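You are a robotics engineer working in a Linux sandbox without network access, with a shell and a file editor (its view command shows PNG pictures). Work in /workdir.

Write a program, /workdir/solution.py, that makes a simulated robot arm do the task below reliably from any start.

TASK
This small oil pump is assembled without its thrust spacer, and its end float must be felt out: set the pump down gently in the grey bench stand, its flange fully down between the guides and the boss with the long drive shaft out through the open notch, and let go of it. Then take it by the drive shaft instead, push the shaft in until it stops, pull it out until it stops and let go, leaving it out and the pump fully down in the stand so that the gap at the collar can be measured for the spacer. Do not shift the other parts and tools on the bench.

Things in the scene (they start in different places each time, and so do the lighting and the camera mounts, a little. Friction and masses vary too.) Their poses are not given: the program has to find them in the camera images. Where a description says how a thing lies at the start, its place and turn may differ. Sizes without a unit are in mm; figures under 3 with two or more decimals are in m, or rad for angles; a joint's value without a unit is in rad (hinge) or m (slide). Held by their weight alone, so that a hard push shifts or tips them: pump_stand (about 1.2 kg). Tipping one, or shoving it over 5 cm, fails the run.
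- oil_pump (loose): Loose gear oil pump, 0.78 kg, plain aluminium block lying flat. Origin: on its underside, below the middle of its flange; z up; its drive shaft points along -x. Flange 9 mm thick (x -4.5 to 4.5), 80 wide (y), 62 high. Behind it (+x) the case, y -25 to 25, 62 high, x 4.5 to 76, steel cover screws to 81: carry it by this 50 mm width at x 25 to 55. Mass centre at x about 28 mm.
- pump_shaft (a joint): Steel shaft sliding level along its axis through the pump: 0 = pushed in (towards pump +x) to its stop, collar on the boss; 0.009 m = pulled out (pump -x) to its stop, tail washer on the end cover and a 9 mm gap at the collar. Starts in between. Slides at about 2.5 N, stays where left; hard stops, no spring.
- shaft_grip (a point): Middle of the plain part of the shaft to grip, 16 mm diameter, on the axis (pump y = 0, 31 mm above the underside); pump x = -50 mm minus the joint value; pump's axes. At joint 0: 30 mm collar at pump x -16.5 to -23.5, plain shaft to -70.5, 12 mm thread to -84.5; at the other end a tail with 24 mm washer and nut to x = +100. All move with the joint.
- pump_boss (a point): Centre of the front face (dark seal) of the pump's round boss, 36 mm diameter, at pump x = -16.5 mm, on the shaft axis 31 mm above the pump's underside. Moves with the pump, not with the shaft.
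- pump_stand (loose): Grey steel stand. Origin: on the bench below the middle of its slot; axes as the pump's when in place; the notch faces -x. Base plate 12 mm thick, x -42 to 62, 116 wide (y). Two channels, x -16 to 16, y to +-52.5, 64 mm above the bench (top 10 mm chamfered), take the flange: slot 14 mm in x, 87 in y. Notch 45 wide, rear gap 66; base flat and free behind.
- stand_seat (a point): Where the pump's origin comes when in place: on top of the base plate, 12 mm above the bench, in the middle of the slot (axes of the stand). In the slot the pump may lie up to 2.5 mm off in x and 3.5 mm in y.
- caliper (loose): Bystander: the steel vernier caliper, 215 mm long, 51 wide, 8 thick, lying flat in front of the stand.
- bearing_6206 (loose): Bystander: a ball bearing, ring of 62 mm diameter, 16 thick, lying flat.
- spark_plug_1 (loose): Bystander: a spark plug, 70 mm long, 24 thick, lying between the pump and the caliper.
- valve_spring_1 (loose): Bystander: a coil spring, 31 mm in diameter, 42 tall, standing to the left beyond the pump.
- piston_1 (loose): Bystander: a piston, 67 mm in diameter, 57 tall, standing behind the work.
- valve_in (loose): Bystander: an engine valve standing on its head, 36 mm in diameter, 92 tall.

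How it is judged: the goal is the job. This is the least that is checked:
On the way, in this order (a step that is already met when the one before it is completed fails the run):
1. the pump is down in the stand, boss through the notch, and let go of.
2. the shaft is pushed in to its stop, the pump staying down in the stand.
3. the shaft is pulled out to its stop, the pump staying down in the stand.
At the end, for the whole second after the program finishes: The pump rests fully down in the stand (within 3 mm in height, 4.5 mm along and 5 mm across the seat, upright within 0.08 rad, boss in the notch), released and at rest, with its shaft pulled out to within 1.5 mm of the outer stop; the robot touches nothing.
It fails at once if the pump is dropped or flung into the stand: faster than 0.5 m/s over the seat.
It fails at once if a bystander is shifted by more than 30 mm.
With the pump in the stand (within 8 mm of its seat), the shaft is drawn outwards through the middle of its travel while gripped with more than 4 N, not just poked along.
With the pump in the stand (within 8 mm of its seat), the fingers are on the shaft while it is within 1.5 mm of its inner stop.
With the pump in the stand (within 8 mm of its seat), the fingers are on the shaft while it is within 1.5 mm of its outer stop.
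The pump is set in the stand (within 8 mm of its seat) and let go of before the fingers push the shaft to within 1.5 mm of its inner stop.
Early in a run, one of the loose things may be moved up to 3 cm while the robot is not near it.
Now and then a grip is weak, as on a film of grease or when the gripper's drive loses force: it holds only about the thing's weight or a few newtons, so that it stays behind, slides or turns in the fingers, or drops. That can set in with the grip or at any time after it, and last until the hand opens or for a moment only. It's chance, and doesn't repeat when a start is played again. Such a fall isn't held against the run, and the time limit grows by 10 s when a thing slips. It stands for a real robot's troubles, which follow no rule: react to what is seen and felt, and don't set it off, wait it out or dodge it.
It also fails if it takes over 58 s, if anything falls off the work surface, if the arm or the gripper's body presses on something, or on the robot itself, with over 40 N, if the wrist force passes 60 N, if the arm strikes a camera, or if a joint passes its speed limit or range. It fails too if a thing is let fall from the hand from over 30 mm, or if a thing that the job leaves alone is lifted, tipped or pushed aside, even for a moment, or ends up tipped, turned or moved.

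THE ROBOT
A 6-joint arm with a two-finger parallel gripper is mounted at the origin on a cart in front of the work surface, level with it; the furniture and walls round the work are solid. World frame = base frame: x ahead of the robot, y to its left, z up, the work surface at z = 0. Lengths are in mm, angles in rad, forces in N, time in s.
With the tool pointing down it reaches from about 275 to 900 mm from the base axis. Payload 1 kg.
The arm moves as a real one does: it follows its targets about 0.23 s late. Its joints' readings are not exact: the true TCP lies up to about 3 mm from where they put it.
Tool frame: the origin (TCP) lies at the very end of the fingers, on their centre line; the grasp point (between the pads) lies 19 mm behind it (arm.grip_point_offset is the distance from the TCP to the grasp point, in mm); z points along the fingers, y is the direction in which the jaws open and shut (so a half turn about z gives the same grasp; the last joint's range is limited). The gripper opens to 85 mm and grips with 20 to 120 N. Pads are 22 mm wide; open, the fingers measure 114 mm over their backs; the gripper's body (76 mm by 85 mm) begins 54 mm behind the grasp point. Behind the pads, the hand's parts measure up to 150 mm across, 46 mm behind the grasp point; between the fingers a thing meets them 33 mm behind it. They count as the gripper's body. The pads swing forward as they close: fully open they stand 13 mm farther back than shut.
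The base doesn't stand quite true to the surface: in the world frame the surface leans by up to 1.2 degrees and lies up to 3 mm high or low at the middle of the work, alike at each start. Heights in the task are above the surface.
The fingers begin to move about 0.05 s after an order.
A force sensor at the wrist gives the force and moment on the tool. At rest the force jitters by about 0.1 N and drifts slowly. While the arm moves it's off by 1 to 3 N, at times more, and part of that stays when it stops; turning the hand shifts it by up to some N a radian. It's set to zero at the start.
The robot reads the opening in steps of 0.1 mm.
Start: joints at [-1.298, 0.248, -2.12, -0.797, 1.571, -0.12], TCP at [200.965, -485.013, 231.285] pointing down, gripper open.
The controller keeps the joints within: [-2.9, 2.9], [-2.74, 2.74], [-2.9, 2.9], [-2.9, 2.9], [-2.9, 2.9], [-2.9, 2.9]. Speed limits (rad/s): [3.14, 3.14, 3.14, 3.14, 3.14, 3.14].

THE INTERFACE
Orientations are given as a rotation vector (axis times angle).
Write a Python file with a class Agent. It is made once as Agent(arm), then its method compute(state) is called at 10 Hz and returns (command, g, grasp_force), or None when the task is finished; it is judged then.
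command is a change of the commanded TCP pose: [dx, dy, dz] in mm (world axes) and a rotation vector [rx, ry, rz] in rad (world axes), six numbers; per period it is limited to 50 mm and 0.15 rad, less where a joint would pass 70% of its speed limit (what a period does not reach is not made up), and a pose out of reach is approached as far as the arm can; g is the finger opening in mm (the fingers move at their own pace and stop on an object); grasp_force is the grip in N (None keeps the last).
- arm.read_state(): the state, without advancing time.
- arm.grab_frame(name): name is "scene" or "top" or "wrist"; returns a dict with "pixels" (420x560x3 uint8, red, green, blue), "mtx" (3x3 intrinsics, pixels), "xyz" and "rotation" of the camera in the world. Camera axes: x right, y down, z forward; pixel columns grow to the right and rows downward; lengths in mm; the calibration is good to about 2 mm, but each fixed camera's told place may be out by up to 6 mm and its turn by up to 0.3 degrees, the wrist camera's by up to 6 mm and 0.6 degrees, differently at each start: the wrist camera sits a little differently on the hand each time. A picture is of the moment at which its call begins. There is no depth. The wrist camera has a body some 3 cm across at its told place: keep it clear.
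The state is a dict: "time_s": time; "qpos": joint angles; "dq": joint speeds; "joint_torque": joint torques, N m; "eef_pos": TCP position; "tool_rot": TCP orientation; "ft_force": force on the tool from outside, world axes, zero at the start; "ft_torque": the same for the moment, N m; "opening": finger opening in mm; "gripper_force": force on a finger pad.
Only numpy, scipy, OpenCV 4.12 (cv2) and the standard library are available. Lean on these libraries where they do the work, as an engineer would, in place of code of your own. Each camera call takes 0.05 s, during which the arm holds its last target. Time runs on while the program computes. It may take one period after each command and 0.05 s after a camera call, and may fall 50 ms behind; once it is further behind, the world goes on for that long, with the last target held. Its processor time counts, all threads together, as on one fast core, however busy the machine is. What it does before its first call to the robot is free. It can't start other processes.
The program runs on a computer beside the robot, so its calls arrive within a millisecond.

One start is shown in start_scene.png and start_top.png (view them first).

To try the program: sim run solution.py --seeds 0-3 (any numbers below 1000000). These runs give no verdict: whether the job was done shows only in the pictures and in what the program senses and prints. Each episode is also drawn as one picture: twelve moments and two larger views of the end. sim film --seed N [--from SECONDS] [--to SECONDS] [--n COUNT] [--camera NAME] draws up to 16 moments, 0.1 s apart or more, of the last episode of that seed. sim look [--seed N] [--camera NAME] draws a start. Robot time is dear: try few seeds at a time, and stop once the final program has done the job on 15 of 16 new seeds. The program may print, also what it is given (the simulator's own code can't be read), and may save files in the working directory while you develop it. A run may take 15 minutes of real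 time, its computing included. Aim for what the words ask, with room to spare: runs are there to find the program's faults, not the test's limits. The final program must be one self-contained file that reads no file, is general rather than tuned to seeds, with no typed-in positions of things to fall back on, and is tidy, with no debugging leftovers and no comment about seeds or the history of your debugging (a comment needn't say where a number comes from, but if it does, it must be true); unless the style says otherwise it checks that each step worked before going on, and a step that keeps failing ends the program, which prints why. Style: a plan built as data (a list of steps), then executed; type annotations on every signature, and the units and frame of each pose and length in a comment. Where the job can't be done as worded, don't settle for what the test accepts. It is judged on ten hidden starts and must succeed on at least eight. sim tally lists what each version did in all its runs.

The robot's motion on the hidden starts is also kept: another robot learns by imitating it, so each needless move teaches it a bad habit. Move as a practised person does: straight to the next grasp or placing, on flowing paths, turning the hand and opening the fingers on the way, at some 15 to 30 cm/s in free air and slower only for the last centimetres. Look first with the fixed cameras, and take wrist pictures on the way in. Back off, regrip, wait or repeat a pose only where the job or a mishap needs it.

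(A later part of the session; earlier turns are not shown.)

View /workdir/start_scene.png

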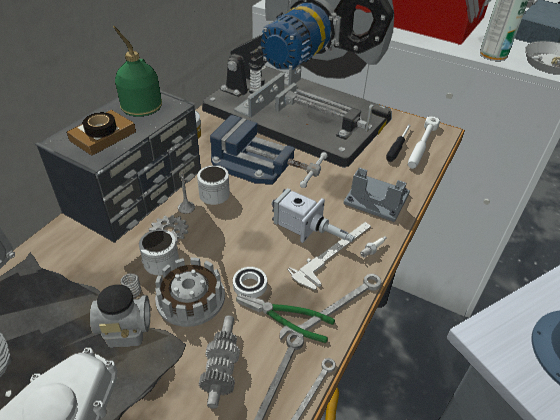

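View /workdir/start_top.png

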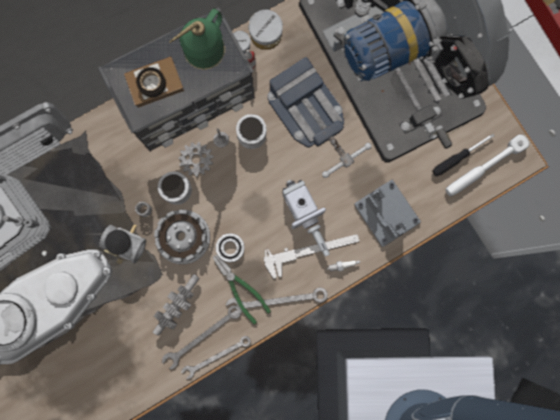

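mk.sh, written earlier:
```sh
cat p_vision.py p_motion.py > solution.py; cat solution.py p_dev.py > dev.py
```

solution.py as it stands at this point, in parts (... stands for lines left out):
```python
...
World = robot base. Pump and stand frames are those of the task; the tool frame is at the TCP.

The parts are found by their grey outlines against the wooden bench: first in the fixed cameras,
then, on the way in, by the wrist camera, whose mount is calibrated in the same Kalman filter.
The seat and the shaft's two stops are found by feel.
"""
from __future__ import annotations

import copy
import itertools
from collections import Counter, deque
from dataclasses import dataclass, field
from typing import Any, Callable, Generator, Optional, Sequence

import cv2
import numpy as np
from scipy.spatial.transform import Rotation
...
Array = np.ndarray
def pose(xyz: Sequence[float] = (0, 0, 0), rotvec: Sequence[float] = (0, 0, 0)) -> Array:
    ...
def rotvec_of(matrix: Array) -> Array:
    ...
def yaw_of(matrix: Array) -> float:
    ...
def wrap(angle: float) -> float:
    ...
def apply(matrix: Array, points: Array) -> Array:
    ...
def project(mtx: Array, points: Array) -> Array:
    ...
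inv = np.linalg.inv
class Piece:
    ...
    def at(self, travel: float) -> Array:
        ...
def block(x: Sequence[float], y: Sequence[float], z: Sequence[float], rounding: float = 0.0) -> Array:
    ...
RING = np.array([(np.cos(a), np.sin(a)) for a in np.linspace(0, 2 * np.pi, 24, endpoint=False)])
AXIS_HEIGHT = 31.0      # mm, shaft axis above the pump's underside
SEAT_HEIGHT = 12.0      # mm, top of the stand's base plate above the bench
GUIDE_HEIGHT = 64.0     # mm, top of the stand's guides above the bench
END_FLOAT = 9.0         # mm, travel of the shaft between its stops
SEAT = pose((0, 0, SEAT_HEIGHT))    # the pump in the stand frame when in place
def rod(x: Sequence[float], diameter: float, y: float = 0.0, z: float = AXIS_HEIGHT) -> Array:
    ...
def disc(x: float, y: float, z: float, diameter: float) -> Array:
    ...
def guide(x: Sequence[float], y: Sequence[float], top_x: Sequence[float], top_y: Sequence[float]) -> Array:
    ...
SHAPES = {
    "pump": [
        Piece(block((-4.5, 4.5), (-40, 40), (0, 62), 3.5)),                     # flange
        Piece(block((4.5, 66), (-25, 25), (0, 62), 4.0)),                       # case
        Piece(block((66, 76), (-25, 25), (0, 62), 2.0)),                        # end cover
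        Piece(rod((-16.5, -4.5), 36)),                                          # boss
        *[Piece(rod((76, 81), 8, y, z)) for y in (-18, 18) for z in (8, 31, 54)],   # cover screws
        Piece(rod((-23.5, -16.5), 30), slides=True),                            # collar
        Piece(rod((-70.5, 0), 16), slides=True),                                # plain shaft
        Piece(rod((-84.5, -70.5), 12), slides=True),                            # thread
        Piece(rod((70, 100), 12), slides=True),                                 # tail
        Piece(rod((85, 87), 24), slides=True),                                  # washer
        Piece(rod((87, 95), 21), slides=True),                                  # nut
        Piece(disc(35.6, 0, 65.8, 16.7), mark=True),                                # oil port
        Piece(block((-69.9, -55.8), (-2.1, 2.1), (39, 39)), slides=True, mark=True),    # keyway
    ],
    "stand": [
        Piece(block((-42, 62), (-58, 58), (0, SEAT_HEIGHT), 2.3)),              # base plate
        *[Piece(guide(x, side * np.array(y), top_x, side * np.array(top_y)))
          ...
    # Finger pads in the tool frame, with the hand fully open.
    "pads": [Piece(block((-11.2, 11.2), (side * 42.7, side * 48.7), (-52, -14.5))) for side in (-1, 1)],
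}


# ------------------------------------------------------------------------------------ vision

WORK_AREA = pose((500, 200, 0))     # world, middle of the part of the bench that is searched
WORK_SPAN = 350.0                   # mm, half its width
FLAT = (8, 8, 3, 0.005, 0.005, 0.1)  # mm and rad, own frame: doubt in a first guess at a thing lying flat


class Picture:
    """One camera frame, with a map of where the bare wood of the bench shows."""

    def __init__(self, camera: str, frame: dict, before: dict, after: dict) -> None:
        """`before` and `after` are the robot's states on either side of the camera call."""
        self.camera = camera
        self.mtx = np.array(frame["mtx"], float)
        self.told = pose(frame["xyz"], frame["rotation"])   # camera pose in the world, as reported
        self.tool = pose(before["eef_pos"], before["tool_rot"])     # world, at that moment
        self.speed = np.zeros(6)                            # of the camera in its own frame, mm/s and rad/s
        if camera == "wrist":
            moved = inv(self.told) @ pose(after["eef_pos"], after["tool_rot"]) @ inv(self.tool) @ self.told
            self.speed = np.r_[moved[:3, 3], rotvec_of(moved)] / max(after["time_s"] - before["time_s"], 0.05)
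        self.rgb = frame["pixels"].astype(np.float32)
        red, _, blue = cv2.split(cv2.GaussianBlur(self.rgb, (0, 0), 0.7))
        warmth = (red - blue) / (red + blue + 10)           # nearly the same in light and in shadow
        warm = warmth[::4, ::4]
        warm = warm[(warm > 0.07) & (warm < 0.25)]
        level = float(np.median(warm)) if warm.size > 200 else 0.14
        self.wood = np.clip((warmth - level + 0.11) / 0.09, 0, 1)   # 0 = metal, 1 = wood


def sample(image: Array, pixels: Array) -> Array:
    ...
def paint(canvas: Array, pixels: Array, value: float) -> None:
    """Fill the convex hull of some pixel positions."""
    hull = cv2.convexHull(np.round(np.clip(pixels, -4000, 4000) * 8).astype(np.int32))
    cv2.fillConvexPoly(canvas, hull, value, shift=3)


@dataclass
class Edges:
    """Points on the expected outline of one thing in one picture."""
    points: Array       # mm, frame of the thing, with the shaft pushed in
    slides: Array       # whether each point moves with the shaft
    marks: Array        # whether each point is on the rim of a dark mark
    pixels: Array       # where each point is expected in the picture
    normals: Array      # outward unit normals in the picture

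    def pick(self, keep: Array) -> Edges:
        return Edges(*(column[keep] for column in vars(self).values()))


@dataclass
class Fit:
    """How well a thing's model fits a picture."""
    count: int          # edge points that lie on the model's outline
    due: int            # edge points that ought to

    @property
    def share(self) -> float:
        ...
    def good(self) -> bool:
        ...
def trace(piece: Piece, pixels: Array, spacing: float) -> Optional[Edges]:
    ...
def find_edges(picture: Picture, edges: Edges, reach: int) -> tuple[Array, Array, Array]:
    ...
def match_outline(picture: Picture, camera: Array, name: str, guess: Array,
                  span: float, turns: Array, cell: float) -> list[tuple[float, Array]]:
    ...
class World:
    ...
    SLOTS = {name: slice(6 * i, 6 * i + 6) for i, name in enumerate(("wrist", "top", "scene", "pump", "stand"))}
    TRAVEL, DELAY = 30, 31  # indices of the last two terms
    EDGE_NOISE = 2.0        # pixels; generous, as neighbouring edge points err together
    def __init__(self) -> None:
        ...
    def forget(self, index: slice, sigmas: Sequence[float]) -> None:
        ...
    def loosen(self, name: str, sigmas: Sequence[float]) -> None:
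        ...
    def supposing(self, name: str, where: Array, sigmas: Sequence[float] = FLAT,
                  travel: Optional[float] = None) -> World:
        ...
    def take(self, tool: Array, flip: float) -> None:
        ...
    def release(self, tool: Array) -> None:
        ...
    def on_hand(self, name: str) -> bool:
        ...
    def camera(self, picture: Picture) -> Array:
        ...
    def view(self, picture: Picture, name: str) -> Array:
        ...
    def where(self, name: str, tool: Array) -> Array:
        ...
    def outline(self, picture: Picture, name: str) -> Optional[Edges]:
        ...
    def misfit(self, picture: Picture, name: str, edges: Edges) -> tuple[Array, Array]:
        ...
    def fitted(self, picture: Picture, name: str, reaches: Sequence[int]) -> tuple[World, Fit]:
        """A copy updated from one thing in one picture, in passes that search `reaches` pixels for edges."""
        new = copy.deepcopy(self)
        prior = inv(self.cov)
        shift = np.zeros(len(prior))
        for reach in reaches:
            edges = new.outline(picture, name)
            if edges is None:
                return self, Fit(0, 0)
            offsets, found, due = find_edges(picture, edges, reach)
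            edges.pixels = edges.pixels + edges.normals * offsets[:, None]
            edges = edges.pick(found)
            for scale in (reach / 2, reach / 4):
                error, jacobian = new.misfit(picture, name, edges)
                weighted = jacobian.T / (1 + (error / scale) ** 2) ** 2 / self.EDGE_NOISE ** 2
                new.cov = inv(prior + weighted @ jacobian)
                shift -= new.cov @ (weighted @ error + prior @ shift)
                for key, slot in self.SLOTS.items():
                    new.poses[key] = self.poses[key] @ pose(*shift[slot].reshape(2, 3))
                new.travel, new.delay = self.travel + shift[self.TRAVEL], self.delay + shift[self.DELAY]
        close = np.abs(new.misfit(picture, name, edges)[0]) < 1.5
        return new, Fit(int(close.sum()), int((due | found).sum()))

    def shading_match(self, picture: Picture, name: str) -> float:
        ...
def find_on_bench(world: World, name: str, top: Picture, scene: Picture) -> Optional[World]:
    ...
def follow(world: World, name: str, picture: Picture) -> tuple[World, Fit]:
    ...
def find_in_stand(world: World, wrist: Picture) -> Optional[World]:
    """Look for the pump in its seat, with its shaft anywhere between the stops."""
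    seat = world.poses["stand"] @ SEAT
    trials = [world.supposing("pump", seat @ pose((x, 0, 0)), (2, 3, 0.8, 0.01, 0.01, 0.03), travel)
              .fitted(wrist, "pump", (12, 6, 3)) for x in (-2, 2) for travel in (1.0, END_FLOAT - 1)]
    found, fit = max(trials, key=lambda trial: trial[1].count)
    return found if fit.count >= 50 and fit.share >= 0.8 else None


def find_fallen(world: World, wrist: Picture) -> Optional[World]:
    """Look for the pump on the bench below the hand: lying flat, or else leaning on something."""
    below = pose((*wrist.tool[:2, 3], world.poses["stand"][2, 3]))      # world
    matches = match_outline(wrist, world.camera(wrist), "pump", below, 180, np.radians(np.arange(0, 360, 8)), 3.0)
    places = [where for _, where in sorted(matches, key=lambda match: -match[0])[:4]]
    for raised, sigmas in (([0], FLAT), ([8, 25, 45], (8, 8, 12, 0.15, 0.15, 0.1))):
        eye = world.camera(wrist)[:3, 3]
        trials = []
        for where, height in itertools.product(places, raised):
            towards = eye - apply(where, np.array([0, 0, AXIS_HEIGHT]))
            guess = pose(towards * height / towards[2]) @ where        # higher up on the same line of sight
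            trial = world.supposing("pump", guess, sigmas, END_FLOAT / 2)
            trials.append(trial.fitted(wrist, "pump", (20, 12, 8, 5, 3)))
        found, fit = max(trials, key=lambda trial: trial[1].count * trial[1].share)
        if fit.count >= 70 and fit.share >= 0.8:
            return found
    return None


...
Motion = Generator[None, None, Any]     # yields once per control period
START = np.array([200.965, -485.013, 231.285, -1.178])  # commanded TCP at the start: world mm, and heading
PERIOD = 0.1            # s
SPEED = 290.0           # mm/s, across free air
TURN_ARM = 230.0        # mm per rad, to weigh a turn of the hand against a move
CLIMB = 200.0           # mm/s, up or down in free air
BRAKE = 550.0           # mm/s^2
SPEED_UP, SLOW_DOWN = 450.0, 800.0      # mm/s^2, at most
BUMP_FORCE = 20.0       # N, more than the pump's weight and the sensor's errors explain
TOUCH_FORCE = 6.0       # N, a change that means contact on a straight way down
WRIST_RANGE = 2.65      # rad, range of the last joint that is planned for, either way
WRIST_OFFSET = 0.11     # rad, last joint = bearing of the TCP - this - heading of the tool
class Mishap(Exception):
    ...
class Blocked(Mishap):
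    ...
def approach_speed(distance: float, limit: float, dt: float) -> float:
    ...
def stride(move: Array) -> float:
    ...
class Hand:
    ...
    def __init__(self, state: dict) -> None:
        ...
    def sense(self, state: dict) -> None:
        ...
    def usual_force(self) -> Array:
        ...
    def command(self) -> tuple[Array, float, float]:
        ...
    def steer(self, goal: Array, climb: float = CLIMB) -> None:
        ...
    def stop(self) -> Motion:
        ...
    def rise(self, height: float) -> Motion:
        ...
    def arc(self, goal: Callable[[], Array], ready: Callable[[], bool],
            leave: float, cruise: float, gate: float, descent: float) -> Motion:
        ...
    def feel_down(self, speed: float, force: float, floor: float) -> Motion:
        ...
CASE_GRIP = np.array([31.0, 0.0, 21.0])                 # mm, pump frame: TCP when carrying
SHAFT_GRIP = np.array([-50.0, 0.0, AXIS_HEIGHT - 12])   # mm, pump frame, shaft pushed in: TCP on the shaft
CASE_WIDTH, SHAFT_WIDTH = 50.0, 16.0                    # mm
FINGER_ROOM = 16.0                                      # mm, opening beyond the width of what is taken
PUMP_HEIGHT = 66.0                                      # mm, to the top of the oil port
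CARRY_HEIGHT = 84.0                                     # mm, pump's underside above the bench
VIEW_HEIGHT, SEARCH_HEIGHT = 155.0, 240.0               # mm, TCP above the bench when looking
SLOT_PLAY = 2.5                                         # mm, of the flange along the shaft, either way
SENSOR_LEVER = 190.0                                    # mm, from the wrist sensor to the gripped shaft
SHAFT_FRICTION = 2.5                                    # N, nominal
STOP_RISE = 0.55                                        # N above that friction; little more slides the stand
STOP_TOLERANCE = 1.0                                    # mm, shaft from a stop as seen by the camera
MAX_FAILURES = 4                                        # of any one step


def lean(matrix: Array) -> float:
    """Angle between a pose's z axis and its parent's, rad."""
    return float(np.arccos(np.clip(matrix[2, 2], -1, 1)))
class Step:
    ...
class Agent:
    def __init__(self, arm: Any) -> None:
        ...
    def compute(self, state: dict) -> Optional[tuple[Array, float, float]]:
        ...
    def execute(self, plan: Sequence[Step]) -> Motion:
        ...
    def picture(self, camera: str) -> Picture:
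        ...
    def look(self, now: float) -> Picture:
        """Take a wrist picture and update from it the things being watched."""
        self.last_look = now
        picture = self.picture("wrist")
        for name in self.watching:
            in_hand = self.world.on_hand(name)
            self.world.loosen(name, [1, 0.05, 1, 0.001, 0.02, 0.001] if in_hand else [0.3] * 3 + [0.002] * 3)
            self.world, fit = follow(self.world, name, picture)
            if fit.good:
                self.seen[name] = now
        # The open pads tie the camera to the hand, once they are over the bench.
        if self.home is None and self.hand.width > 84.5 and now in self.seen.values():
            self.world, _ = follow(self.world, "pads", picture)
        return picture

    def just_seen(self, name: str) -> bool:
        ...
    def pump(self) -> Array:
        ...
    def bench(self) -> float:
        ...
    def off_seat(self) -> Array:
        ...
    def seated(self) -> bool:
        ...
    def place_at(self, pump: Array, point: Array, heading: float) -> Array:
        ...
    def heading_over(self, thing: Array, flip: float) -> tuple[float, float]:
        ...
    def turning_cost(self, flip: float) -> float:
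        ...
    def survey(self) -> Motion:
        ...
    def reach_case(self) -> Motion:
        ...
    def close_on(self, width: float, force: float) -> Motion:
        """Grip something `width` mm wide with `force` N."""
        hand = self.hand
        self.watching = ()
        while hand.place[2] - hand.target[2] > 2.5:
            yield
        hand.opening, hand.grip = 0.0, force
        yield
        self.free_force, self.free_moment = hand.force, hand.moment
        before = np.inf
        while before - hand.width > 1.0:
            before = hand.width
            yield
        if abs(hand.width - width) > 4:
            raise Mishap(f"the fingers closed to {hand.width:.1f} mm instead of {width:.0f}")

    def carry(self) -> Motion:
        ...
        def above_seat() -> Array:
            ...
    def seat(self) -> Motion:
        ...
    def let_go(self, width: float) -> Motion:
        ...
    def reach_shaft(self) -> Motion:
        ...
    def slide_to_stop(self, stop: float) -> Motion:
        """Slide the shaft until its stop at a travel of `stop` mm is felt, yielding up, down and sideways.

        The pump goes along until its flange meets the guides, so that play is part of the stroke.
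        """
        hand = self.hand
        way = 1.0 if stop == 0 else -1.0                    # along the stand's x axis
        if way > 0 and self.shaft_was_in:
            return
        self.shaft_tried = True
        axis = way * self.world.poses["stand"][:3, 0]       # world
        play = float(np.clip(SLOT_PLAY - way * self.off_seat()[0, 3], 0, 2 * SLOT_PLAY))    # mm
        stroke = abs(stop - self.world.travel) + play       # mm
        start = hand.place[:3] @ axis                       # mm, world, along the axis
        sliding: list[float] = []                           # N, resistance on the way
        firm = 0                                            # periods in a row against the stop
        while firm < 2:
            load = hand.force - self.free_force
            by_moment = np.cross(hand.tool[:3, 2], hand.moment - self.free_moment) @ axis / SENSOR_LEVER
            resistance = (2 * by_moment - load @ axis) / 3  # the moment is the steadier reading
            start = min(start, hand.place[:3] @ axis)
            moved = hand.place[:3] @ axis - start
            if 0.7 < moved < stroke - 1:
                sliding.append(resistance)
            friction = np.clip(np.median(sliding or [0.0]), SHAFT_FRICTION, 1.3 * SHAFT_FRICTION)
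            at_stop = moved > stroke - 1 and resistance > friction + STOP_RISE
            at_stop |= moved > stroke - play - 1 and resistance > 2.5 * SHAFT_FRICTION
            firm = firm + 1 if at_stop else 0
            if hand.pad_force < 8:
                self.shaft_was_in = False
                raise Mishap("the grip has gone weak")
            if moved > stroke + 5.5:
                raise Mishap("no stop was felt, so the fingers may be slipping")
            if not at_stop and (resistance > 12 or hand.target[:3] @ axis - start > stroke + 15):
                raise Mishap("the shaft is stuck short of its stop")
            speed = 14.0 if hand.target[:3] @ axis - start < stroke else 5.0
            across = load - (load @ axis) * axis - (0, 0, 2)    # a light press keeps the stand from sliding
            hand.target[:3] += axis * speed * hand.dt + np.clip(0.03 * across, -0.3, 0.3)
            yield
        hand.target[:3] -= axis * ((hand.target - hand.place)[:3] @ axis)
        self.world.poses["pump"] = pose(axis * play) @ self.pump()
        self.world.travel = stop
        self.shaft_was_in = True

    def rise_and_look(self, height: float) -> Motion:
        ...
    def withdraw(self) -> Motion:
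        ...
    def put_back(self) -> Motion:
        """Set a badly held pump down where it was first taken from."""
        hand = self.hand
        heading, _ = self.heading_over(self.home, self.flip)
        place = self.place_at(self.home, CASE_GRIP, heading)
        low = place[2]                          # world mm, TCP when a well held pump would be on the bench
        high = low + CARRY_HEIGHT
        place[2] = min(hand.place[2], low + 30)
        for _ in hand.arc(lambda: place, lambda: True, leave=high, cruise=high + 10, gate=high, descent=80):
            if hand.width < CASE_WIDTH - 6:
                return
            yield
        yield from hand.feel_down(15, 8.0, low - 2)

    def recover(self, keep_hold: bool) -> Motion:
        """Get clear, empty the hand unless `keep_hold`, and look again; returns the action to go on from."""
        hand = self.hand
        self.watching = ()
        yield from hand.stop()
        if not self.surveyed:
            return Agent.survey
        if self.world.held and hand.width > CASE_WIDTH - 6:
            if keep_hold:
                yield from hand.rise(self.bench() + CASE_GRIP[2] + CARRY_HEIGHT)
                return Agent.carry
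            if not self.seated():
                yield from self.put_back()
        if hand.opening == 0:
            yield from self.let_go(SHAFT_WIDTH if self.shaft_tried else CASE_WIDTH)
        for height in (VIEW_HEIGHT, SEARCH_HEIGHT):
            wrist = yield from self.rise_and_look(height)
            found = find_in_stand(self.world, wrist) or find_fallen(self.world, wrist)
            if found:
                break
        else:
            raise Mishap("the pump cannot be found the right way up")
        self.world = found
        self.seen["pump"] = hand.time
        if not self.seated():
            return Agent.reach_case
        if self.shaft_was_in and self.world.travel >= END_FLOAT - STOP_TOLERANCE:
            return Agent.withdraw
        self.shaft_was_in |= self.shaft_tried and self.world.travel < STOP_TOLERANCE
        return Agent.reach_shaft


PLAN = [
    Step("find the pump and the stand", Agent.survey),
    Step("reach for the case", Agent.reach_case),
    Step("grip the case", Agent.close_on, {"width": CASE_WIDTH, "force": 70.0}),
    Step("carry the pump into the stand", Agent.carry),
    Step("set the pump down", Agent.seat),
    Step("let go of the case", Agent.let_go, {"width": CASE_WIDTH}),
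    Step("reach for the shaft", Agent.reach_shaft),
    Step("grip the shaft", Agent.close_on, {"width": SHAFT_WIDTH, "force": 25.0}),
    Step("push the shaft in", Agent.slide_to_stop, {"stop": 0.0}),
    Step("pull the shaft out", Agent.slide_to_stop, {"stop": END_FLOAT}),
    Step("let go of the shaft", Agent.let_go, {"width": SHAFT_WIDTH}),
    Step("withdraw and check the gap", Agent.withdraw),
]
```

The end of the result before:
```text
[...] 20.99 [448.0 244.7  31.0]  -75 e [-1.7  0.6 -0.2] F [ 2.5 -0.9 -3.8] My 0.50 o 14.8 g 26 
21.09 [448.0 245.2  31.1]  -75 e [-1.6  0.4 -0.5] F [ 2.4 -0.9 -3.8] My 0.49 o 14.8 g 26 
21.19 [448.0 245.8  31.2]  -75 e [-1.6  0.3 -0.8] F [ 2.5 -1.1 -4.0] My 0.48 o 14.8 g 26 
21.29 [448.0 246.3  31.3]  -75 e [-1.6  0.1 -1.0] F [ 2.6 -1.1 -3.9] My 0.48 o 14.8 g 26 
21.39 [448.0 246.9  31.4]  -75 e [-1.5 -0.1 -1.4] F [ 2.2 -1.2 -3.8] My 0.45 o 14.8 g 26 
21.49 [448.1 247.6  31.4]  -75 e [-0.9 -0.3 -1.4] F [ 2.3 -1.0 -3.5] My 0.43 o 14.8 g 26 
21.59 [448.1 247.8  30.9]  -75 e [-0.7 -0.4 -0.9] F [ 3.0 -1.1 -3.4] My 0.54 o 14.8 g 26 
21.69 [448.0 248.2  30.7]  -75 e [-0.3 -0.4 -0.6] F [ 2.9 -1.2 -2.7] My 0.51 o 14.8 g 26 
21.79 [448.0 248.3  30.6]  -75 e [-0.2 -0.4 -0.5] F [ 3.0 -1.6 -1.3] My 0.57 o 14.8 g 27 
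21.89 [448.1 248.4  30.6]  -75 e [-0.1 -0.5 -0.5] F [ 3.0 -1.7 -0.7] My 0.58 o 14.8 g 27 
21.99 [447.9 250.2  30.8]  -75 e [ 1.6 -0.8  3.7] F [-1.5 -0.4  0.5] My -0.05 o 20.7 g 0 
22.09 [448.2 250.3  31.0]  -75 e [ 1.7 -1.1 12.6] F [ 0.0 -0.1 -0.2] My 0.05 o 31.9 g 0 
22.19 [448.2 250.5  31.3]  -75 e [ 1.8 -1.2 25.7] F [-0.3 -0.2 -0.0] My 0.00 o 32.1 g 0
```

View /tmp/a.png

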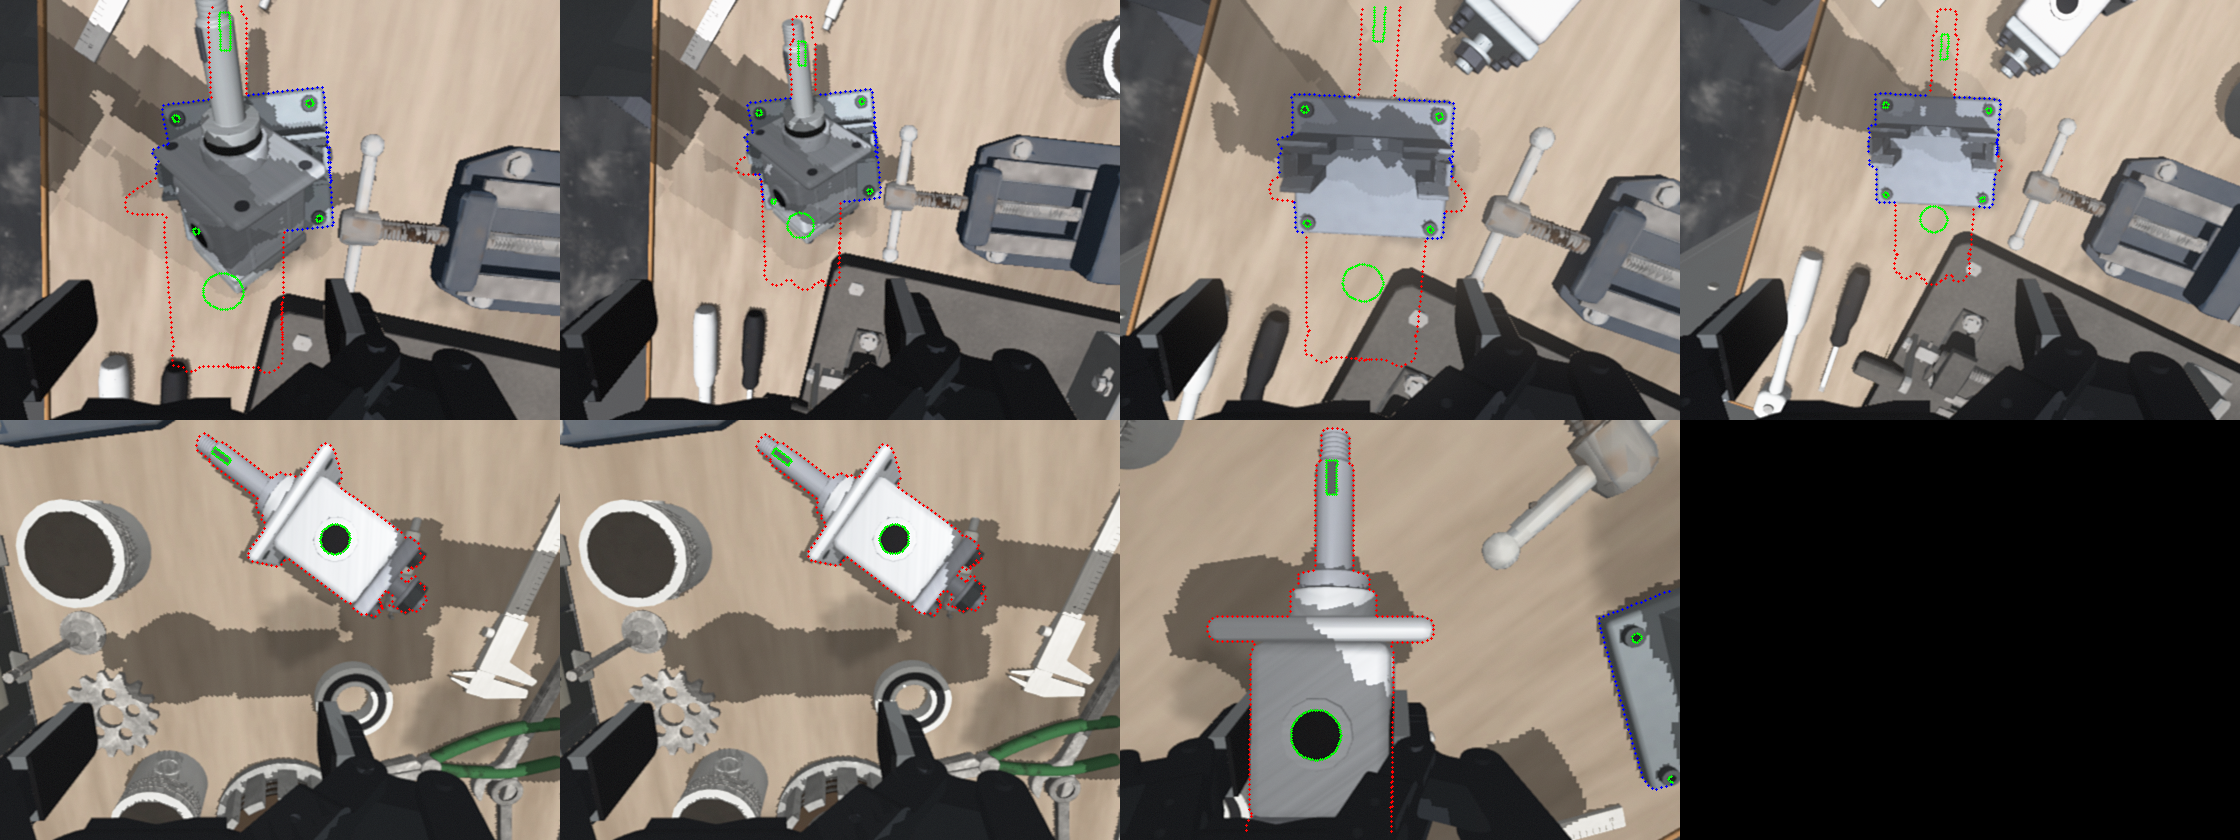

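```bash
cd /workdir; python - <<'E'
def sub(s,a,b):
    assert s.count(a)==1,(s.count(a),a); return s.replace(a,b)
s=open('p_vision.py').read()
s=s[:s.index("def find_fallen")]+'''def find_fallen(world: World, picture: Picture) -> Optional[World]:
    """Look for the pump on the bench round the hand: lying flat or, in a wrist picture, leaning on something."""
    below = pose((*picture.tool[:2, 3], world.poses["stand"][2, 3]))    # world
    camera = world.camera(picture)                                      # world
    close_up = picture.camera == "wrist"
    matches = match_outline(picture, camera, "pump", below, 220, np.radians(np.arange(0, 360, 8)), 3.0)
    places = [where for _, where in sorted(matches, key=lambda match: -match[0])[:4]]
    for heights, sigmas in [((0,), FLAT), ((8, 25, 45), LEANING)] if close_up else [((0,), FLAT)]:
        trials = []
        for where, height in itertools.product(places, heights):        # mm higher on the same line of sight
            sight = camera[:3, 3] - apply(where, np.array([0, 0, AXIS_HEIGHT]))
            trial = world.supposing("pump", pose(sight * height / sight[2]) @ where, sigmas, END_FLOAT / 2)
            trials.append(trial.fitted(picture, "pump", (20, 12, 8, 5, 3) if close_up else (8, 5, 3)))
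        found, fit = max(trials, key=lambda trial: trial[1].count * trial[1].share)
        if fit.count >= 60 and fit.share >= 0.8 and (fit.marks >= 10 or not close_up):
            return found
    return None
'''
s=sub(s,'''WORK_AREA = pose((500, 200, 0))     # world, middle of the part of the bench that is searched
WORK_SPAN = 350.0                   # mm, half its width
FLAT = (8, 8, 3, 0.005, 0.005, 0.1)  # mm and rad, own frame: doubt in a first guess at a thing lying flat
''','''WORK_AREA = pose((500, 200, 0))         # world, middle of the part of the bench that is searched
WORK_SPAN = 350.0                       # mm, half its width
# Standard deviations of a first guess at a pose: x, y, z in mm, then turns about them in rad, in its own frame.
FLAT = (8, 8, 3, 0.005, 0.005, 0.1)
LEANING = (8, 8, 12, 0.15, 0.15, 0.1)
IN_SLOT = (2, 3, 0.8, 0.01, 0.01, 0.03)
''')
s=sub(s,"(2, 3, 0.8, 0.01, 0.01, 0.03), travel","IN_SLOT, travel")
s=sub(s,"    due: int            # edge points that ought to\n","    due: int            # edge points that ought to\n    marks: int = 0      # those of the first that are on its marks\n")
s=sub(s,"Fit(int(close.sum()), int((due | found).sum()))","Fit(int(close.sum()), int((due | found).sum()), int((close & edges.marks).sum()))")
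s=sub(s,"def __init__(self, camera: str, frame: dict, before","def __init__(self, camera: str, frame: dict, before")
open('p_vision.py','w').write(s)

s=open('p_motion.py').read()
s=sub(s,'''            across = load - (load @ axis) * axis - (0, 0, 2)    # a light press keeps the stand from sliding
''','''            across = load - (load @ axis) * axis
            across[2] -= np.clip(across[2], *PRESS)
''')
s=sub(s,"STOP_TOLERANCE = 1.0 ","PRESS = (2.5, 9.0)                                      # N down on the shaft, so that the stand stays put\nSTOP_TOLERANCE = 1.0 ")
s=sub(s,"            if fit.good:\n","            if fit.good and (name != \"pump\" or fit.marks >= 10):    # its marks show only the right way up\n")
s=sub(s,'''        while hand.place[2] - hand.target[2] > 2.5:
            yield
''','''        deadline = hand.time + 1
        while hand.place[2] - hand.target[2] > 2.5 and hand.time < deadline:
            yield
''')
a=s.index("        for _ in hand.arc(lambda: place,");b=s.index("    def recover(")
s=s[:a]+'''        across = hand.arc(lambda: place, lambda: True, leave=high, cruise=high + 10, gate=high, descent=80)
        for motion in (across, hand.feel_down(15, 8.0, low - 2)):
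            with contextlib.suppress(Blocked):
                for _ in motion:
                    if hand.width < CASE_WIDTH - 6:
                        return
                    yield

'''+s[b:]
s=sub(s,'''            found = find_in_stand(self.world, wrist) or find_fallen(self.world, wrist)
''','''            found = (find_in_stand(self.world, wrist) or find_fallen(self.world, wrist)
                     or find_fallen(self.world, self.picture("scene")))
''')
s=sub(s,'''        self.seen["pump"] = hand.time
''','')
open('p_motion.py','w').write(s)
s=open('p_vision.py').read().replace("import copy\n","import contextlib\nimport copy\n");open('p_vision.py','w').write(s)
E
sh mk.sh; sed -n '/^# -* motion/,$p' solution.py
```

```text
# ------------------------------------------------------------------------------------ motion

Motion = Generator[None, None, Any]     # yields once per control period

START = np.array([200.965, -485.013, 231.285, -1.178])  # commanded TCP at the start: world mm, and heading
PERIOD = 0.1            # s
SPEED = 290.0           # mm/s, across free air
TURN_ARM = 230.0        # mm per rad, to weigh a turn of the hand against a move
CLIMB = 200.0           # mm/s, up or down in free air
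BRAKE = 550.0           # mm/s^2
SPEED_UP, SLOW_DOWN = 450.0, 800.0      # mm/s^2, at most
BUMP_FORCE = 20.0       # N, more than the pump's weight and the sensor's errors explain
TOUCH_FORCE = 6.0       # N, a change that means contact on a straight way down
WRIST_RANGE = 2.65      # rad, range of the last joint that is planned for, either way
WRIST_OFFSET = 0.11     # rad, last joint = bearing of the TCP - this - heading of the tool


class Mishap(Exception):
    """A step did not work; the message says why."""


class Blocked(Mishap):
    """The way down was not clear, or not seen to be."""


def approach_speed(distance: float, limit: float, dt: float) -> float:
    """Highest speed (mm/s) from which the hand can still stop within `distance` mm."""
    lead = BRAKE * dt / 2
    return min(limit, distance / dt, np.sqrt(2 * BRAKE * distance + lead ** 2) - lead)


def stride(move: Array) -> float:
    """Size in mm of a level move given as x, y, z, heading; its turn counts if that takes longer."""
    return max(np.hypot(move[0], move[1]), abs(move[3]) * TURN_ARM)


class Hand:
    """The commanded place of the downward-pointing tool, and what the robot senses."""

    def __init__(self, state: dict) -> None:
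        self.target = START.copy()      # world x, y, z (mm) and heading of the tool's x axis (rad, unwrapped)
        self.sent = START.copy()        # the same, as far as it has been sent to the arm
        self.velocity = np.zeros(4)     # of the target, mm/s and rad/s
        self.descending = False         # on the last, straight part of an arc
        self.opening = 85.0             # mm, commanded
        self.grip = 20.0                # N, commanded
        self.time = state["time_s"]     # s
        self.forces: deque[Array] = deque(maxlen=9)
        self.sense(state)

    def sense(self, state: dict) -> None:
        self.dt = float(np.clip(state["time_s"] - self.time, PERIOD, 1.5 * PERIOD))
        self.time = state["time_s"]
        self.tool = pose(state["eef_pos"], state["tool_rot"])       # world
        heading = self.sent[3] + wrap(yaw_of(self.tool) - self.sent[3])
        self.place = np.r_[state["eef_pos"], heading]               # measured, in the terms of `target`
        self.force = np.array(state["ft_force"])                    # N, world
        self.moment = np.array(state["ft_torque"]) * 1000           # N mm, world, about the sensor
        self.width = state["opening"]                               # mm
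        self.pad_force = state["gripper_force"]                     # N
        self.forces.append(self.force)

    def usual_force(self) -> Array:
        """Median force of the last second, N, world."""
        return np.median(self.forces, axis=0)

    def command(self) -> tuple[Array, float, float]:
        """The step towards the target, cut down to what the arm does in one period."""
        step = self.target - self.sent
        swing = wrap(np.arctan2(self.target[1], self.target[0]) - np.arctan2(self.sent[1], self.sent[0]))
        step /= max(1.0, np.linalg.norm(step[:3]) / 48, abs(step[3]) / 0.148, abs(step[3] - swing) / 0.2)
        self.sent = self.sent + step
        return np.r_[step[:3], 0.0, 0.0, step[3]], self.opening, self.grip

    def steer(self, goal: Array, climb: float = CLIMB) -> None:
        """Advance the target one period towards `goal`; level moves and turns end together."""
        gap = goal - self.target
        wanted = gap * approach_speed(stride(gap), SPEED, self.dt) / max(stride(gap), 1e-9)
        wanted[2] = np.sign(gap[2]) * approach_speed(abs(gap[2]), climb, self.dt)
        change = wanted - self.velocity
        most = self.dt * (SPEED_UP if change[2] * self.velocity[2] >= 0 else SLOW_DOWN)
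        rise = np.clip(change[2], -most, most)
        most = self.dt * (SPEED_UP if stride(wanted) > stride(self.velocity) else SLOW_DOWN)
        change /= max(1.0, stride(change) / most)
        change[2] = rise
        self.velocity = self.velocity + change
        self.target = self.target + self.velocity * self.dt

    def stop(self) -> Motion:
        """Brake, and let the arm catch up."""
        goal = self.target + self.velocity * 0.15
        goal[2] = max(goal[2], self.target[2])
        for _ in range(4):
            self.steer(goal)
            yield
        self.velocity = np.zeros(4)

    def rise(self, height: float) -> Motion:
        """Go straight up until the TCP is at `height`, world mm."""
        goal = self.target.copy()
        goal[2] = max(goal[2], height)
        deadline = self.time + 4
        while self.place[2] < goal[2] - 5 and self.time < deadline:
            self.steer(goal)
            yield

    def arc(self, goal: Callable[[], Array], ready: Callable[[], bool],
            leave: float, cruise: float, gate: float, descent: float) -> Motion:
        """Rise, cross over and come straight down on `goal()`, which may change on the way.

        Heights are the TCP's, world mm: it moves sideways once above `leave`, crosses no higher than
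        `cruise`, and passes below `gate`, at `descent` mm/s, only when lined up and `ready()`.
        """
        clear = False
        self.descending = False
        deadline = self.time + 10
        while True:
            end = goal()
            left = stride(end - self.target)
            if self.descending and left > 6:
                clear, self.descending, leave = False, False, gate
            clear = clear or self.target[2] >= leave - 0.5 or left < 3
            if not self.descending and left < 3 and stride(end - self.place) < 10:
                self.descending = ready()
                deadline = self.time + 6 if self.descending else min(deadline, self.time + 1)
            aim = end.copy() if clear else self.target.copy()
            if not self.descending:
                aim[2] = max(end[2], min(cruise, gate + np.sqrt(60 * left)))
            low = aim[2] < self.target[2] < gate + 10
            self.steer(aim, descent if low else CLIMB)
            yield
            if self.descending and abs(self.target[2] - end[2]) < 0.3:
                self.velocity = np.zeros(4)
                return
            if self.time > deadline:
                raise Blocked("the place to come down on is not seen as it should be")
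            change = self.force - self.usual_force()
            if np.linalg.norm(change) > BUMP_FORCE or (low and self.place[2] < gate and change[2] > TOUCH_FORCE):
                self.target, self.velocity = self.place + (0, 0, 8, 0), np.zeros(4)
                yield
                raise Blocked("something is in the way")

    def feel_down(self, speed: float, force: float, floor: float) -> Motion:
        """Sink at `speed` mm/s until pushed up by `force` N; returns False if it gets to `floor` (world mm)."""
        hanging = self.usual_force()[2]
        while self.force[2] - hanging < force and self.place[2] > floor:
            self.target[2] -= speed * self.dt
            yield
        self.target[2] = self.place[2]
        return self.place[2] > floor


# ----------------------------------------------------------------------------------- the job

CASE_GRIP = np.array([31.0, 0.0, 21.0])                 # mm, pump frame: TCP when carrying
SHAFT_GRIP = np.array([-50.0, 0.0, AXIS_HEIGHT - 12])   # mm, pump frame, shaft pushed in: TCP on the shaft
CASE_WIDTH, SHAFT_WIDTH = 50.0, 16.0                    # mm
FINGER_ROOM = 16.0                                      # mm, opening beyond the width of what is taken
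PUMP_HEIGHT = 66.0                                      # mm, to the top of the oil port
CARRY_HEIGHT = 84.0                                     # mm, pump's underside above the bench
VIEW_HEIGHT, SEARCH_HEIGHT = 155.0, 240.0               # mm, TCP above the bench when looking
SLOT_PLAY = 2.5                                         # mm, of the flange along the shaft, either way
SENSOR_LEVER = 190.0                                    # mm, from the wrist sensor to the gripped shaft
SHAFT_FRICTION = 2.5                                    # N, nominal
STOP_RISE = 0.55                                        # N above that friction; little more slides the stand
PRESS = (2.5, 9.0)                                      # N down on the shaft, so that the stand stays put
STOP_TOLERANCE = 1.0                                    # mm, shaft from a stop as seen by the camera
MAX_FAILURES = 4                                        # of any one step


def lean(matrix: Array) -> float:
    """Angle between a pose's z axis and its parent's, rad."""
    return float(np.arccos(np.clip(matrix[2, 2], -1, 1)))


@dataclass
class Step:
    name: str
    action: Callable[..., Motion]
    arguments: dict = field(default_factory=dict)


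class Agent:
    def __init__(self, arm: Any) -> None:
        self.arm = arm
        self.world = World()
        self.hand = Hand(arm.read_state())
        self.flip = 0.0                 # rad, 0 or pi: heading of the tool less that of the pump
        self.home: Optional[Array] = None   # world pose the pump was first taken from, known to be clear
        self.free_force = np.zeros(3)   # N, world: the sensor's reading just before a grip
        self.free_moment = np.zeros(3)  # N mm, world: likewise
        self.shaft_tried = False        # whether the fingers have worked the shaft since the pump was seated
        self.shaft_was_in = False       # whether they have had it at its inner stop
        self.watching: tuple[str, ...] = ()     # what is being followed in wrist pictures
        self.last_look = -np.inf        # s
        self.seen = {"pump": -np.inf, "stand": -np.inf}     # s, last good fit in a wrist picture
        self.surveyed = False
        self.run = self.execute(PLAN)

    def compute(self, state: dict) -> Optional[tuple[Array, float, float]]:
        if self.watching and state["time_s"] - self.last_look > 0.3:
            self.look(state["time_s"])
            state = self.arm.read_state()
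        self.hand.sense(state)
        try:
            next(self.run)
        except StopIteration:
            return None
        return self.hand.command()

    def execute(self, plan: Sequence[Step]) -> Motion:
        """Run the steps in turn; after a mishap, look again and take up the plan where it then applies."""
        failures: Counter[str] = Counter()
        index = 0
        while index < len(plan):
            step = plan[index]
            print(f"{self.hand.time:5.1f} s  {step.name}")
            try:
                yield from step.action(self, **step.arguments)
                index += 1
            except Mishap as mishap:
                print(f"{self.hand.time:5.1f} s  could not {step.name}: {mishap}")
                failures[step.name] += 1
                last = failures[step.name] >= MAX_FAILURES
                try:
                    resume = yield from self.recover(isinstance(mishap, Blocked) and not last)
                    if last:
                        raise Mishap(f"could not {step.name} in {MAX_FAILURES} tries: {mishap}")
                except Mishap as reason:
                    print(f"Giving up: {reason}")
                    return
                index = [each.action for each in plan].index(resume)
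        print(f"Done: the pump is seated, with a gap of {self.world.travel:.1f} mm seen at the collar")

    # Seeing

    def picture(self, camera: str) -> Picture:
        before = self.arm.read_state()
        return Picture(camera, self.arm.grab_frame(camera), before, self.arm.read_state())

    def look(self, now: float) -> Picture:
        """Take a wrist picture and update from it the things being watched."""
        self.last_look = now
        picture = self.picture("wrist")
        for name in self.watching:
            in_hand = self.world.on_hand(name)
            self.world.loosen(name, [1, 0.05, 1, 0.001, 0.02, 0.001] if in_hand else [0.3] * 3 + [0.002] * 3)
            self.world, fit = follow(self.world, name, picture)
            if fit.good and (name != "pump" or fit.marks >= 10):    # its marks show only the right way up
                self.seen[name] = now
        # The open pads tie the camera to the hand, once they are over the bench.
        if self.home is None and self.hand.width > 84.5 and now in self.seen.values():
            self.world, _ = follow(self.world, "pads", picture)
        return picture

    def just_seen(self, name: str) -> bool:
        return self.hand.time - self.seen[name] < 0.8

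    def pump(self) -> Array:
        """The pump's world pose."""
        return self.world.where("pump", self.hand.tool)

    def bench(self) -> float:
        """Height of the bench top, world mm."""
        return self.world.poses["stand"][2, 3]

    def off_seat(self) -> Array:
        """The pump's pose in the frame it would have in the middle of its seat."""
        return inv(self.world.poses["stand"] @ SEAT) @ self.pump()

    def seated(self) -> bool:
        offset = self.off_seat()
        x, y, z = offset[:3, 3]
        return bool(abs(x) < 4 and abs(y) < 5 and -5 < z < 2.5 and lean(offset) < 0.05 and abs(yaw_of(offset)) < 0.1)

    def place_at(self, pump: Array, point: Array, heading: float) -> Array:
        """Hand place with the TCP at `point` (mm, pump frame) of a pump at a world pose, turned about to `heading`."""
        return np.r_[apply(pump, point), heading + wrap(yaw_of(pump) + self.flip - heading)]

    def heading_over(self, thing: Array, flip: float) -> tuple[float, float]:
        """Heading (rad, world, unwrapped) of the tool in line with a thing's world pose, and its last joint."""
        bearing = np.arctan2(thing[1, 3], thing[0, 3]) - WRIST_OFFSET
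        joint = wrap(bearing - yaw_of(thing) - flip)
        return bearing - joint, joint

    def turning_cost(self, flip: float) -> float:
        """How much turning (rad) it takes to grip the case one way round; turning with the pump counts double."""
        (take, first), (put, second) = (self.heading_over(self.world.poses[name], flip) for name in ("pump", "stand"))
        excess = max(abs(first), abs(second), WRIST_RANGE) - WRIST_RANGE
        return abs(take - self.hand.target[3]) + 2 * abs(put - take) + 100 * excess

    # Steps

    def survey(self) -> Motion:
        top, scene = self.picture("top"), self.picture("scene")
        for name in ("stand", "pump"):
            found = find_on_bench(self.world, name, top, scene)
            if found is None:
                raise Mishap(f"the fixed cameras do not show the {name}")
            self.world = found
        self.surveyed = True
        yield from ()

    def reach_case(self) -> Motion:
        hand = self.hand
        self.flip = min((0.0, np.pi), key=self.turning_cost)
        self.shaft_tried = self.shaft_was_in = False
        self.watching = ("stand", "pump")
        heading, _ = self.heading_over(self.pump(), self.flip)
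        tilt = lean(self.pump())
        grip = CASE_GRIP + (0, 0, min(40 * tilt, 12))       # shallower on a leaning pump, to spare the palm
        gate = self.pump()[2, 3] + PUMP_HEIGHT + 8 + 40 * tilt
        cruise = max(hand.target[2], gate + 25)
        for _ in hand.arc(lambda: self.place_at(self.pump(), grip, heading), lambda: self.just_seen("pump"),
                          leave=gate, cruise=cruise, gate=gate, descent=100 if tilt < 0.05 else 35):
            if hand.target[2] < gate + 40:
                hand.opening = CASE_WIDTH + FINGER_ROOM
            yield

    def close_on(self, width: float, force: float) -> Motion:
        """Grip something `width` mm wide with `force` N."""
        hand = self.hand
        self.watching = ()
        deadline = hand.time + 1
        while hand.place[2] - hand.target[2] > 2.5 and hand.time < deadline:
            yield
        hand.opening, hand.grip = 0.0, force
        yield
        self.free_force, self.free_moment = hand.force, hand.moment
        before = np.inf
        while before - hand.width > 1.0:
            before = hand.width
            yield
        if abs(hand.width - width) > 4:
            raise Mishap(f"the fingers closed to {hand.width:.1f} mm instead of {width:.0f}")

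    def carry(self) -> Motion:
        """Lift the pump, take it across and lower its flange between the guides, to just above the seat."""
        hand = self.hand
        aloft = self.world.held
        if self.home is None:
            self.home = self.pump()
        if not self.world.held:
            self.world.take(hand.tool, self.flip)
        self.world, _ = follow(self.world, "stand", self.picture("scene"))      # in case it has been moved
        self.watching = ("stand", "pump")
        gripped, lifted_from, started = self.world.poses["pump"], hand.place[2], hand.time
        heading, _ = self.heading_over(self.world.poses["stand"], self.flip)
        low = self.bench() + CASE_GRIP[2]       # world mm, TCP when the pump would be on the bench
        gate = low + GUIDE_HEIGHT + 6

        def above_seat() -> Array:
            """Hand place, world, with the pump 2 mm above its seat."""
            tool = self.world.poses["stand"] @ SEAT @ inv(self.world.poses["pump"])
            return np.r_[tool[:3, 3] + (0, 0, 2), heading + wrap(yaw_of(tool) - heading)]

        near_stand = np.linalg.norm(above_seat()[:2] - hand.place[:2]) < 120
        light = 0       # periods in a row without the pump's weight
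        for _ in hand.arc(above_seat, lambda: self.just_seen("stand") and self.just_seen("pump"),
                          leave=gate if near_stand else low + 55, cruise=low + CARRY_HEIGHT, gate=gate, descent=50):
            in_hand = self.world.poses["pump"]
            aloft = aloft or hand.place[2] > lifted_from + 8
            light = light + 1 if aloft and self.free_force[2] - hand.force[2] < 2.5 else 0
            if light >= 2 or hand.width < CASE_WIDTH - 6:
                raise Mishap("the pump's weight has left the hand")
            if hand.descending and hand.target[2] < gate - 5:
                self.watching = ()              # pictures would make the way into the slot jerky
            elif hand.time - max(self.seen["pump"], started) > 0.9:
                raise Mishap("the pump no longer shows where it was gripped")
            elif aloft and (abs(in_hand[2, 0]) > 0.045 or np.linalg.norm((in_hand - gripped)[:3, 3]) > 5):
                raise Mishap("the pump is not straight in the fingers")
            yield

    def seat(self) -> Motion:
        hand = self.hand
        if not (yield from hand.feel_down(8, 3.0, hand.target[2] - 6)):
            raise Mishap("the seat was not felt")
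        if self.pump()[2, 3] - self.bench() > SEAT_HEIGHT + 4:
            raise Blocked("the pump stopped short of the seat")

    def let_go(self, width: float) -> Motion:
        """Open the fingers from something `width` mm wide."""
        hand = self.hand
        self.world.release(hand.tool)
        hand.opening = width + FINGER_ROOM
        deadline = hand.time + 2
        while hand.width < width + 4:
            if hand.time > deadline:
                raise Mishap("the fingers do not open")
            yield

    def reach_shaft(self) -> Motion:
        hand = self.hand
        self.watching = ("stand", "pump")
        heading, _ = self.heading_over(self.world.poses["stand"], self.flip)
        top = self.bench() + SEAT_HEIGHT + PUMP_HEIGHT      # world mm
        for _ in hand.arc(lambda: self.place_at(self.pump(), SHAFT_GRIP - (self.world.travel, 0, 0), heading),
                          lambda: self.just_seen("pump") and self.seated(),
                          leave=top - 6, cruise=max(top + 14, hand.target[2]), gate=top - 15, descent=100):
            if hand.place[2] > top:
                hand.opening = SHAFT_WIDTH + FINGER_ROOM
            yield

    def slide_to_stop(self, stop: float) -> Motion:
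        """Slide the shaft until its stop at a travel of `stop` mm is felt, yielding up, down and sideways.

        The pump goes along until its flange meets the guides, so that play is part of the stroke.
        """
        hand = self.hand
        way = 1.0 if stop == 0 else -1.0                    # along the stand's x axis
        if way > 0 and self.shaft_was_in:
            return
        self.shaft_tried = True
        axis = way * self.world.poses["stand"][:3, 0]       # world
        play = float(np.clip(SLOT_PLAY - way * self.off_seat()[0, 3], 0, 2 * SLOT_PLAY))    # mm
        stroke = abs(stop - self.world.travel) + play       # mm
        start = hand.place[:3] @ axis                       # mm, world, along the axis
        sliding: list[float] = []                           # N, resistance on the way
        firm = 0                                            # periods in a row against the stop
        while firm < 2:
            load = hand.force - self.free_force
            by_moment = np.cross(hand.tool[:3, 2], hand.moment - self.free_moment) @ axis / SENSOR_LEVER
            resistance = (2 * by_moment - load @ axis) / 3  # the moment is the steadier reading
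            start = min(start, hand.place[:3] @ axis)
            moved = hand.place[:3] @ axis - start
            if 0.7 < moved < stroke - 1:
                sliding.append(resistance)
            friction = np.clip(np.median(sliding or [0.0]), SHAFT_FRICTION, 1.3 * SHAFT_FRICTION)
            at_stop = moved > stroke - 1 and resistance > friction + STOP_RISE
            at_stop |= moved > stroke - play - 1 and resistance > 2.5 * SHAFT_FRICTION
            firm = firm + 1 if at_stop else 0
            if hand.pad_force < 8:
                self.shaft_was_in = False
                raise Mishap("the grip has gone weak")
            if moved > stroke + 5.5:
                raise Mishap("no stop was felt, so the fingers may be slipping")
            if not at_stop and (resistance > 12 or hand.target[:3] @ axis - start > stroke + 15):
                raise Mishap("the shaft is stuck short of its stop")
            speed = 14.0 if hand.target[:3] @ axis - start < stroke else 5.0
            across = load - (load @ axis) * axis
            across[2] -= np.clip(across[2], *PRESS)
            hand.target[:3] += axis * speed * hand.dt + np.clip(0.03 * across, -0.3, 0.3)
            yield
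        hand.target[:3] -= axis * ((hand.target - hand.place)[:3] @ axis)
        self.world.poses["pump"] = pose(axis * play) @ self.pump()
        self.world.travel = stop
        self.shaft_was_in = True

    def rise_and_look(self, height: float) -> Motion:
        """Go straight up to `height` mm above the bench, opening the hand fully; returns a wrist picture."""
        hand = self.hand
        self.watching = ()
        for _ in hand.rise(self.bench() + height):
            if hand.place[2] > self.bench() + GUIDE_HEIGHT:
                hand.opening = 85.0
            yield
        self.watching = ("stand",)
        self.world.loosen("stand", [3, 3, 0, 0, 0, 0.05])
        return self.look(hand.time)

    def withdraw(self) -> Motion:
        picture = yield from self.rise_and_look(VIEW_HEIGHT)
        found = find_in_stand(self.world, picture)
        self.world = found or self.world
        if found is None or not self.seated():
            raise Mishap("the pump is not seen to be down in the stand")
        if self.world.travel < END_FLOAT - STOP_TOLERANCE:
            raise Mishap(f"the gap is only {self.world.travel:.1f} mm")

    # Recovery

    def put_back(self) -> Motion:
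        """Set a badly held pump down where it was first taken from."""
        hand = self.hand
        heading, _ = self.heading_over(self.home, self.flip)
        place = self.place_at(self.home, CASE_GRIP, heading)
        low = place[2]                          # world mm, TCP when a well held pump would be on the bench
        high = low + CARRY_HEIGHT
        place[2] = min(hand.place[2], low + 30)
        across = hand.arc(lambda: place, lambda: True, leave=high, cruise=high + 10, gate=high, descent=80)
        for motion in (across, hand.feel_down(15, 8.0, low - 2)):
            with contextlib.suppress(Blocked):
                for _ in motion:
                    if hand.width < CASE_WIDTH - 6:
                        return
                    yield

    def recover(self, keep_hold: bool) -> Motion:
        """Get clear, empty the hand unless `keep_hold`, and look again; returns the action to go on from."""
        hand = self.hand
        self.watching = ()
        yield from hand.stop()
        if not self.surveyed:
            return Agent.survey
        if self.world.held and hand.width > CASE_WIDTH - 6:
            if keep_hold:
                yield from hand.rise(self.bench() + CASE_GRIP[2] + CARRY_HEIGHT)
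                return Agent.carry
            if not self.seated():
                yield from self.put_back()
        if hand.opening == 0:
            yield from self.let_go(SHAFT_WIDTH if self.shaft_tried else CASE_WIDTH)
        for height in (VIEW_HEIGHT, SEARCH_HEIGHT):
            wrist = yield from self.rise_and_look(height)
            found = (find_in_stand(self.world, wrist) or find_fallen(self.world, wrist)
                     or find_fallen(self.world, self.picture("scene")))
            if found:
                break
        else:
            raise Mishap("the pump cannot be found the right way up")
        self.world = found
        if not self.seated():
            return Agent.reach_case
        if self.shaft_was_in and self.world.travel >= END_FLOAT - STOP_TOLERANCE:
            return Agent.withdraw
        self.shaft_was_in |= self.shaft_tried and self.world.travel < STOP_TOLERANCE
        return Agent.reach_shaft


PLAN = [
    Step("find the pump and the stand", Agent.survey),
    Step("reach for the case", Agent.reach_case),
    Step("grip the case", Agent.close_on, {"width": CASE_WIDTH, "force": 70.0}),
    Step("carry the pump into the stand", Agent.carry),
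    Step("set the pump down", Agent.seat),
    Step("let go of the case", Agent.let_go, {"width": CASE_WIDTH}),
    Step("reach for the shaft", Agent.reach_shaft),
    Step("grip the shaft", Agent.close_on, {"width": SHAFT_WIDTH, "force": 25.0}),
    Step("push the shaft in", Agent.slide_to_stop, {"stop": 0.0}),
    Step("pull the shaft out", Agent.slide_to_stop, {"stop": END_FLOAT}),
    Step("let go of the shaft", Agent.let_go, {"width": SHAFT_WIDTH}),
    Step("withdraw and check the gap", Agent.withdraw),
]
```

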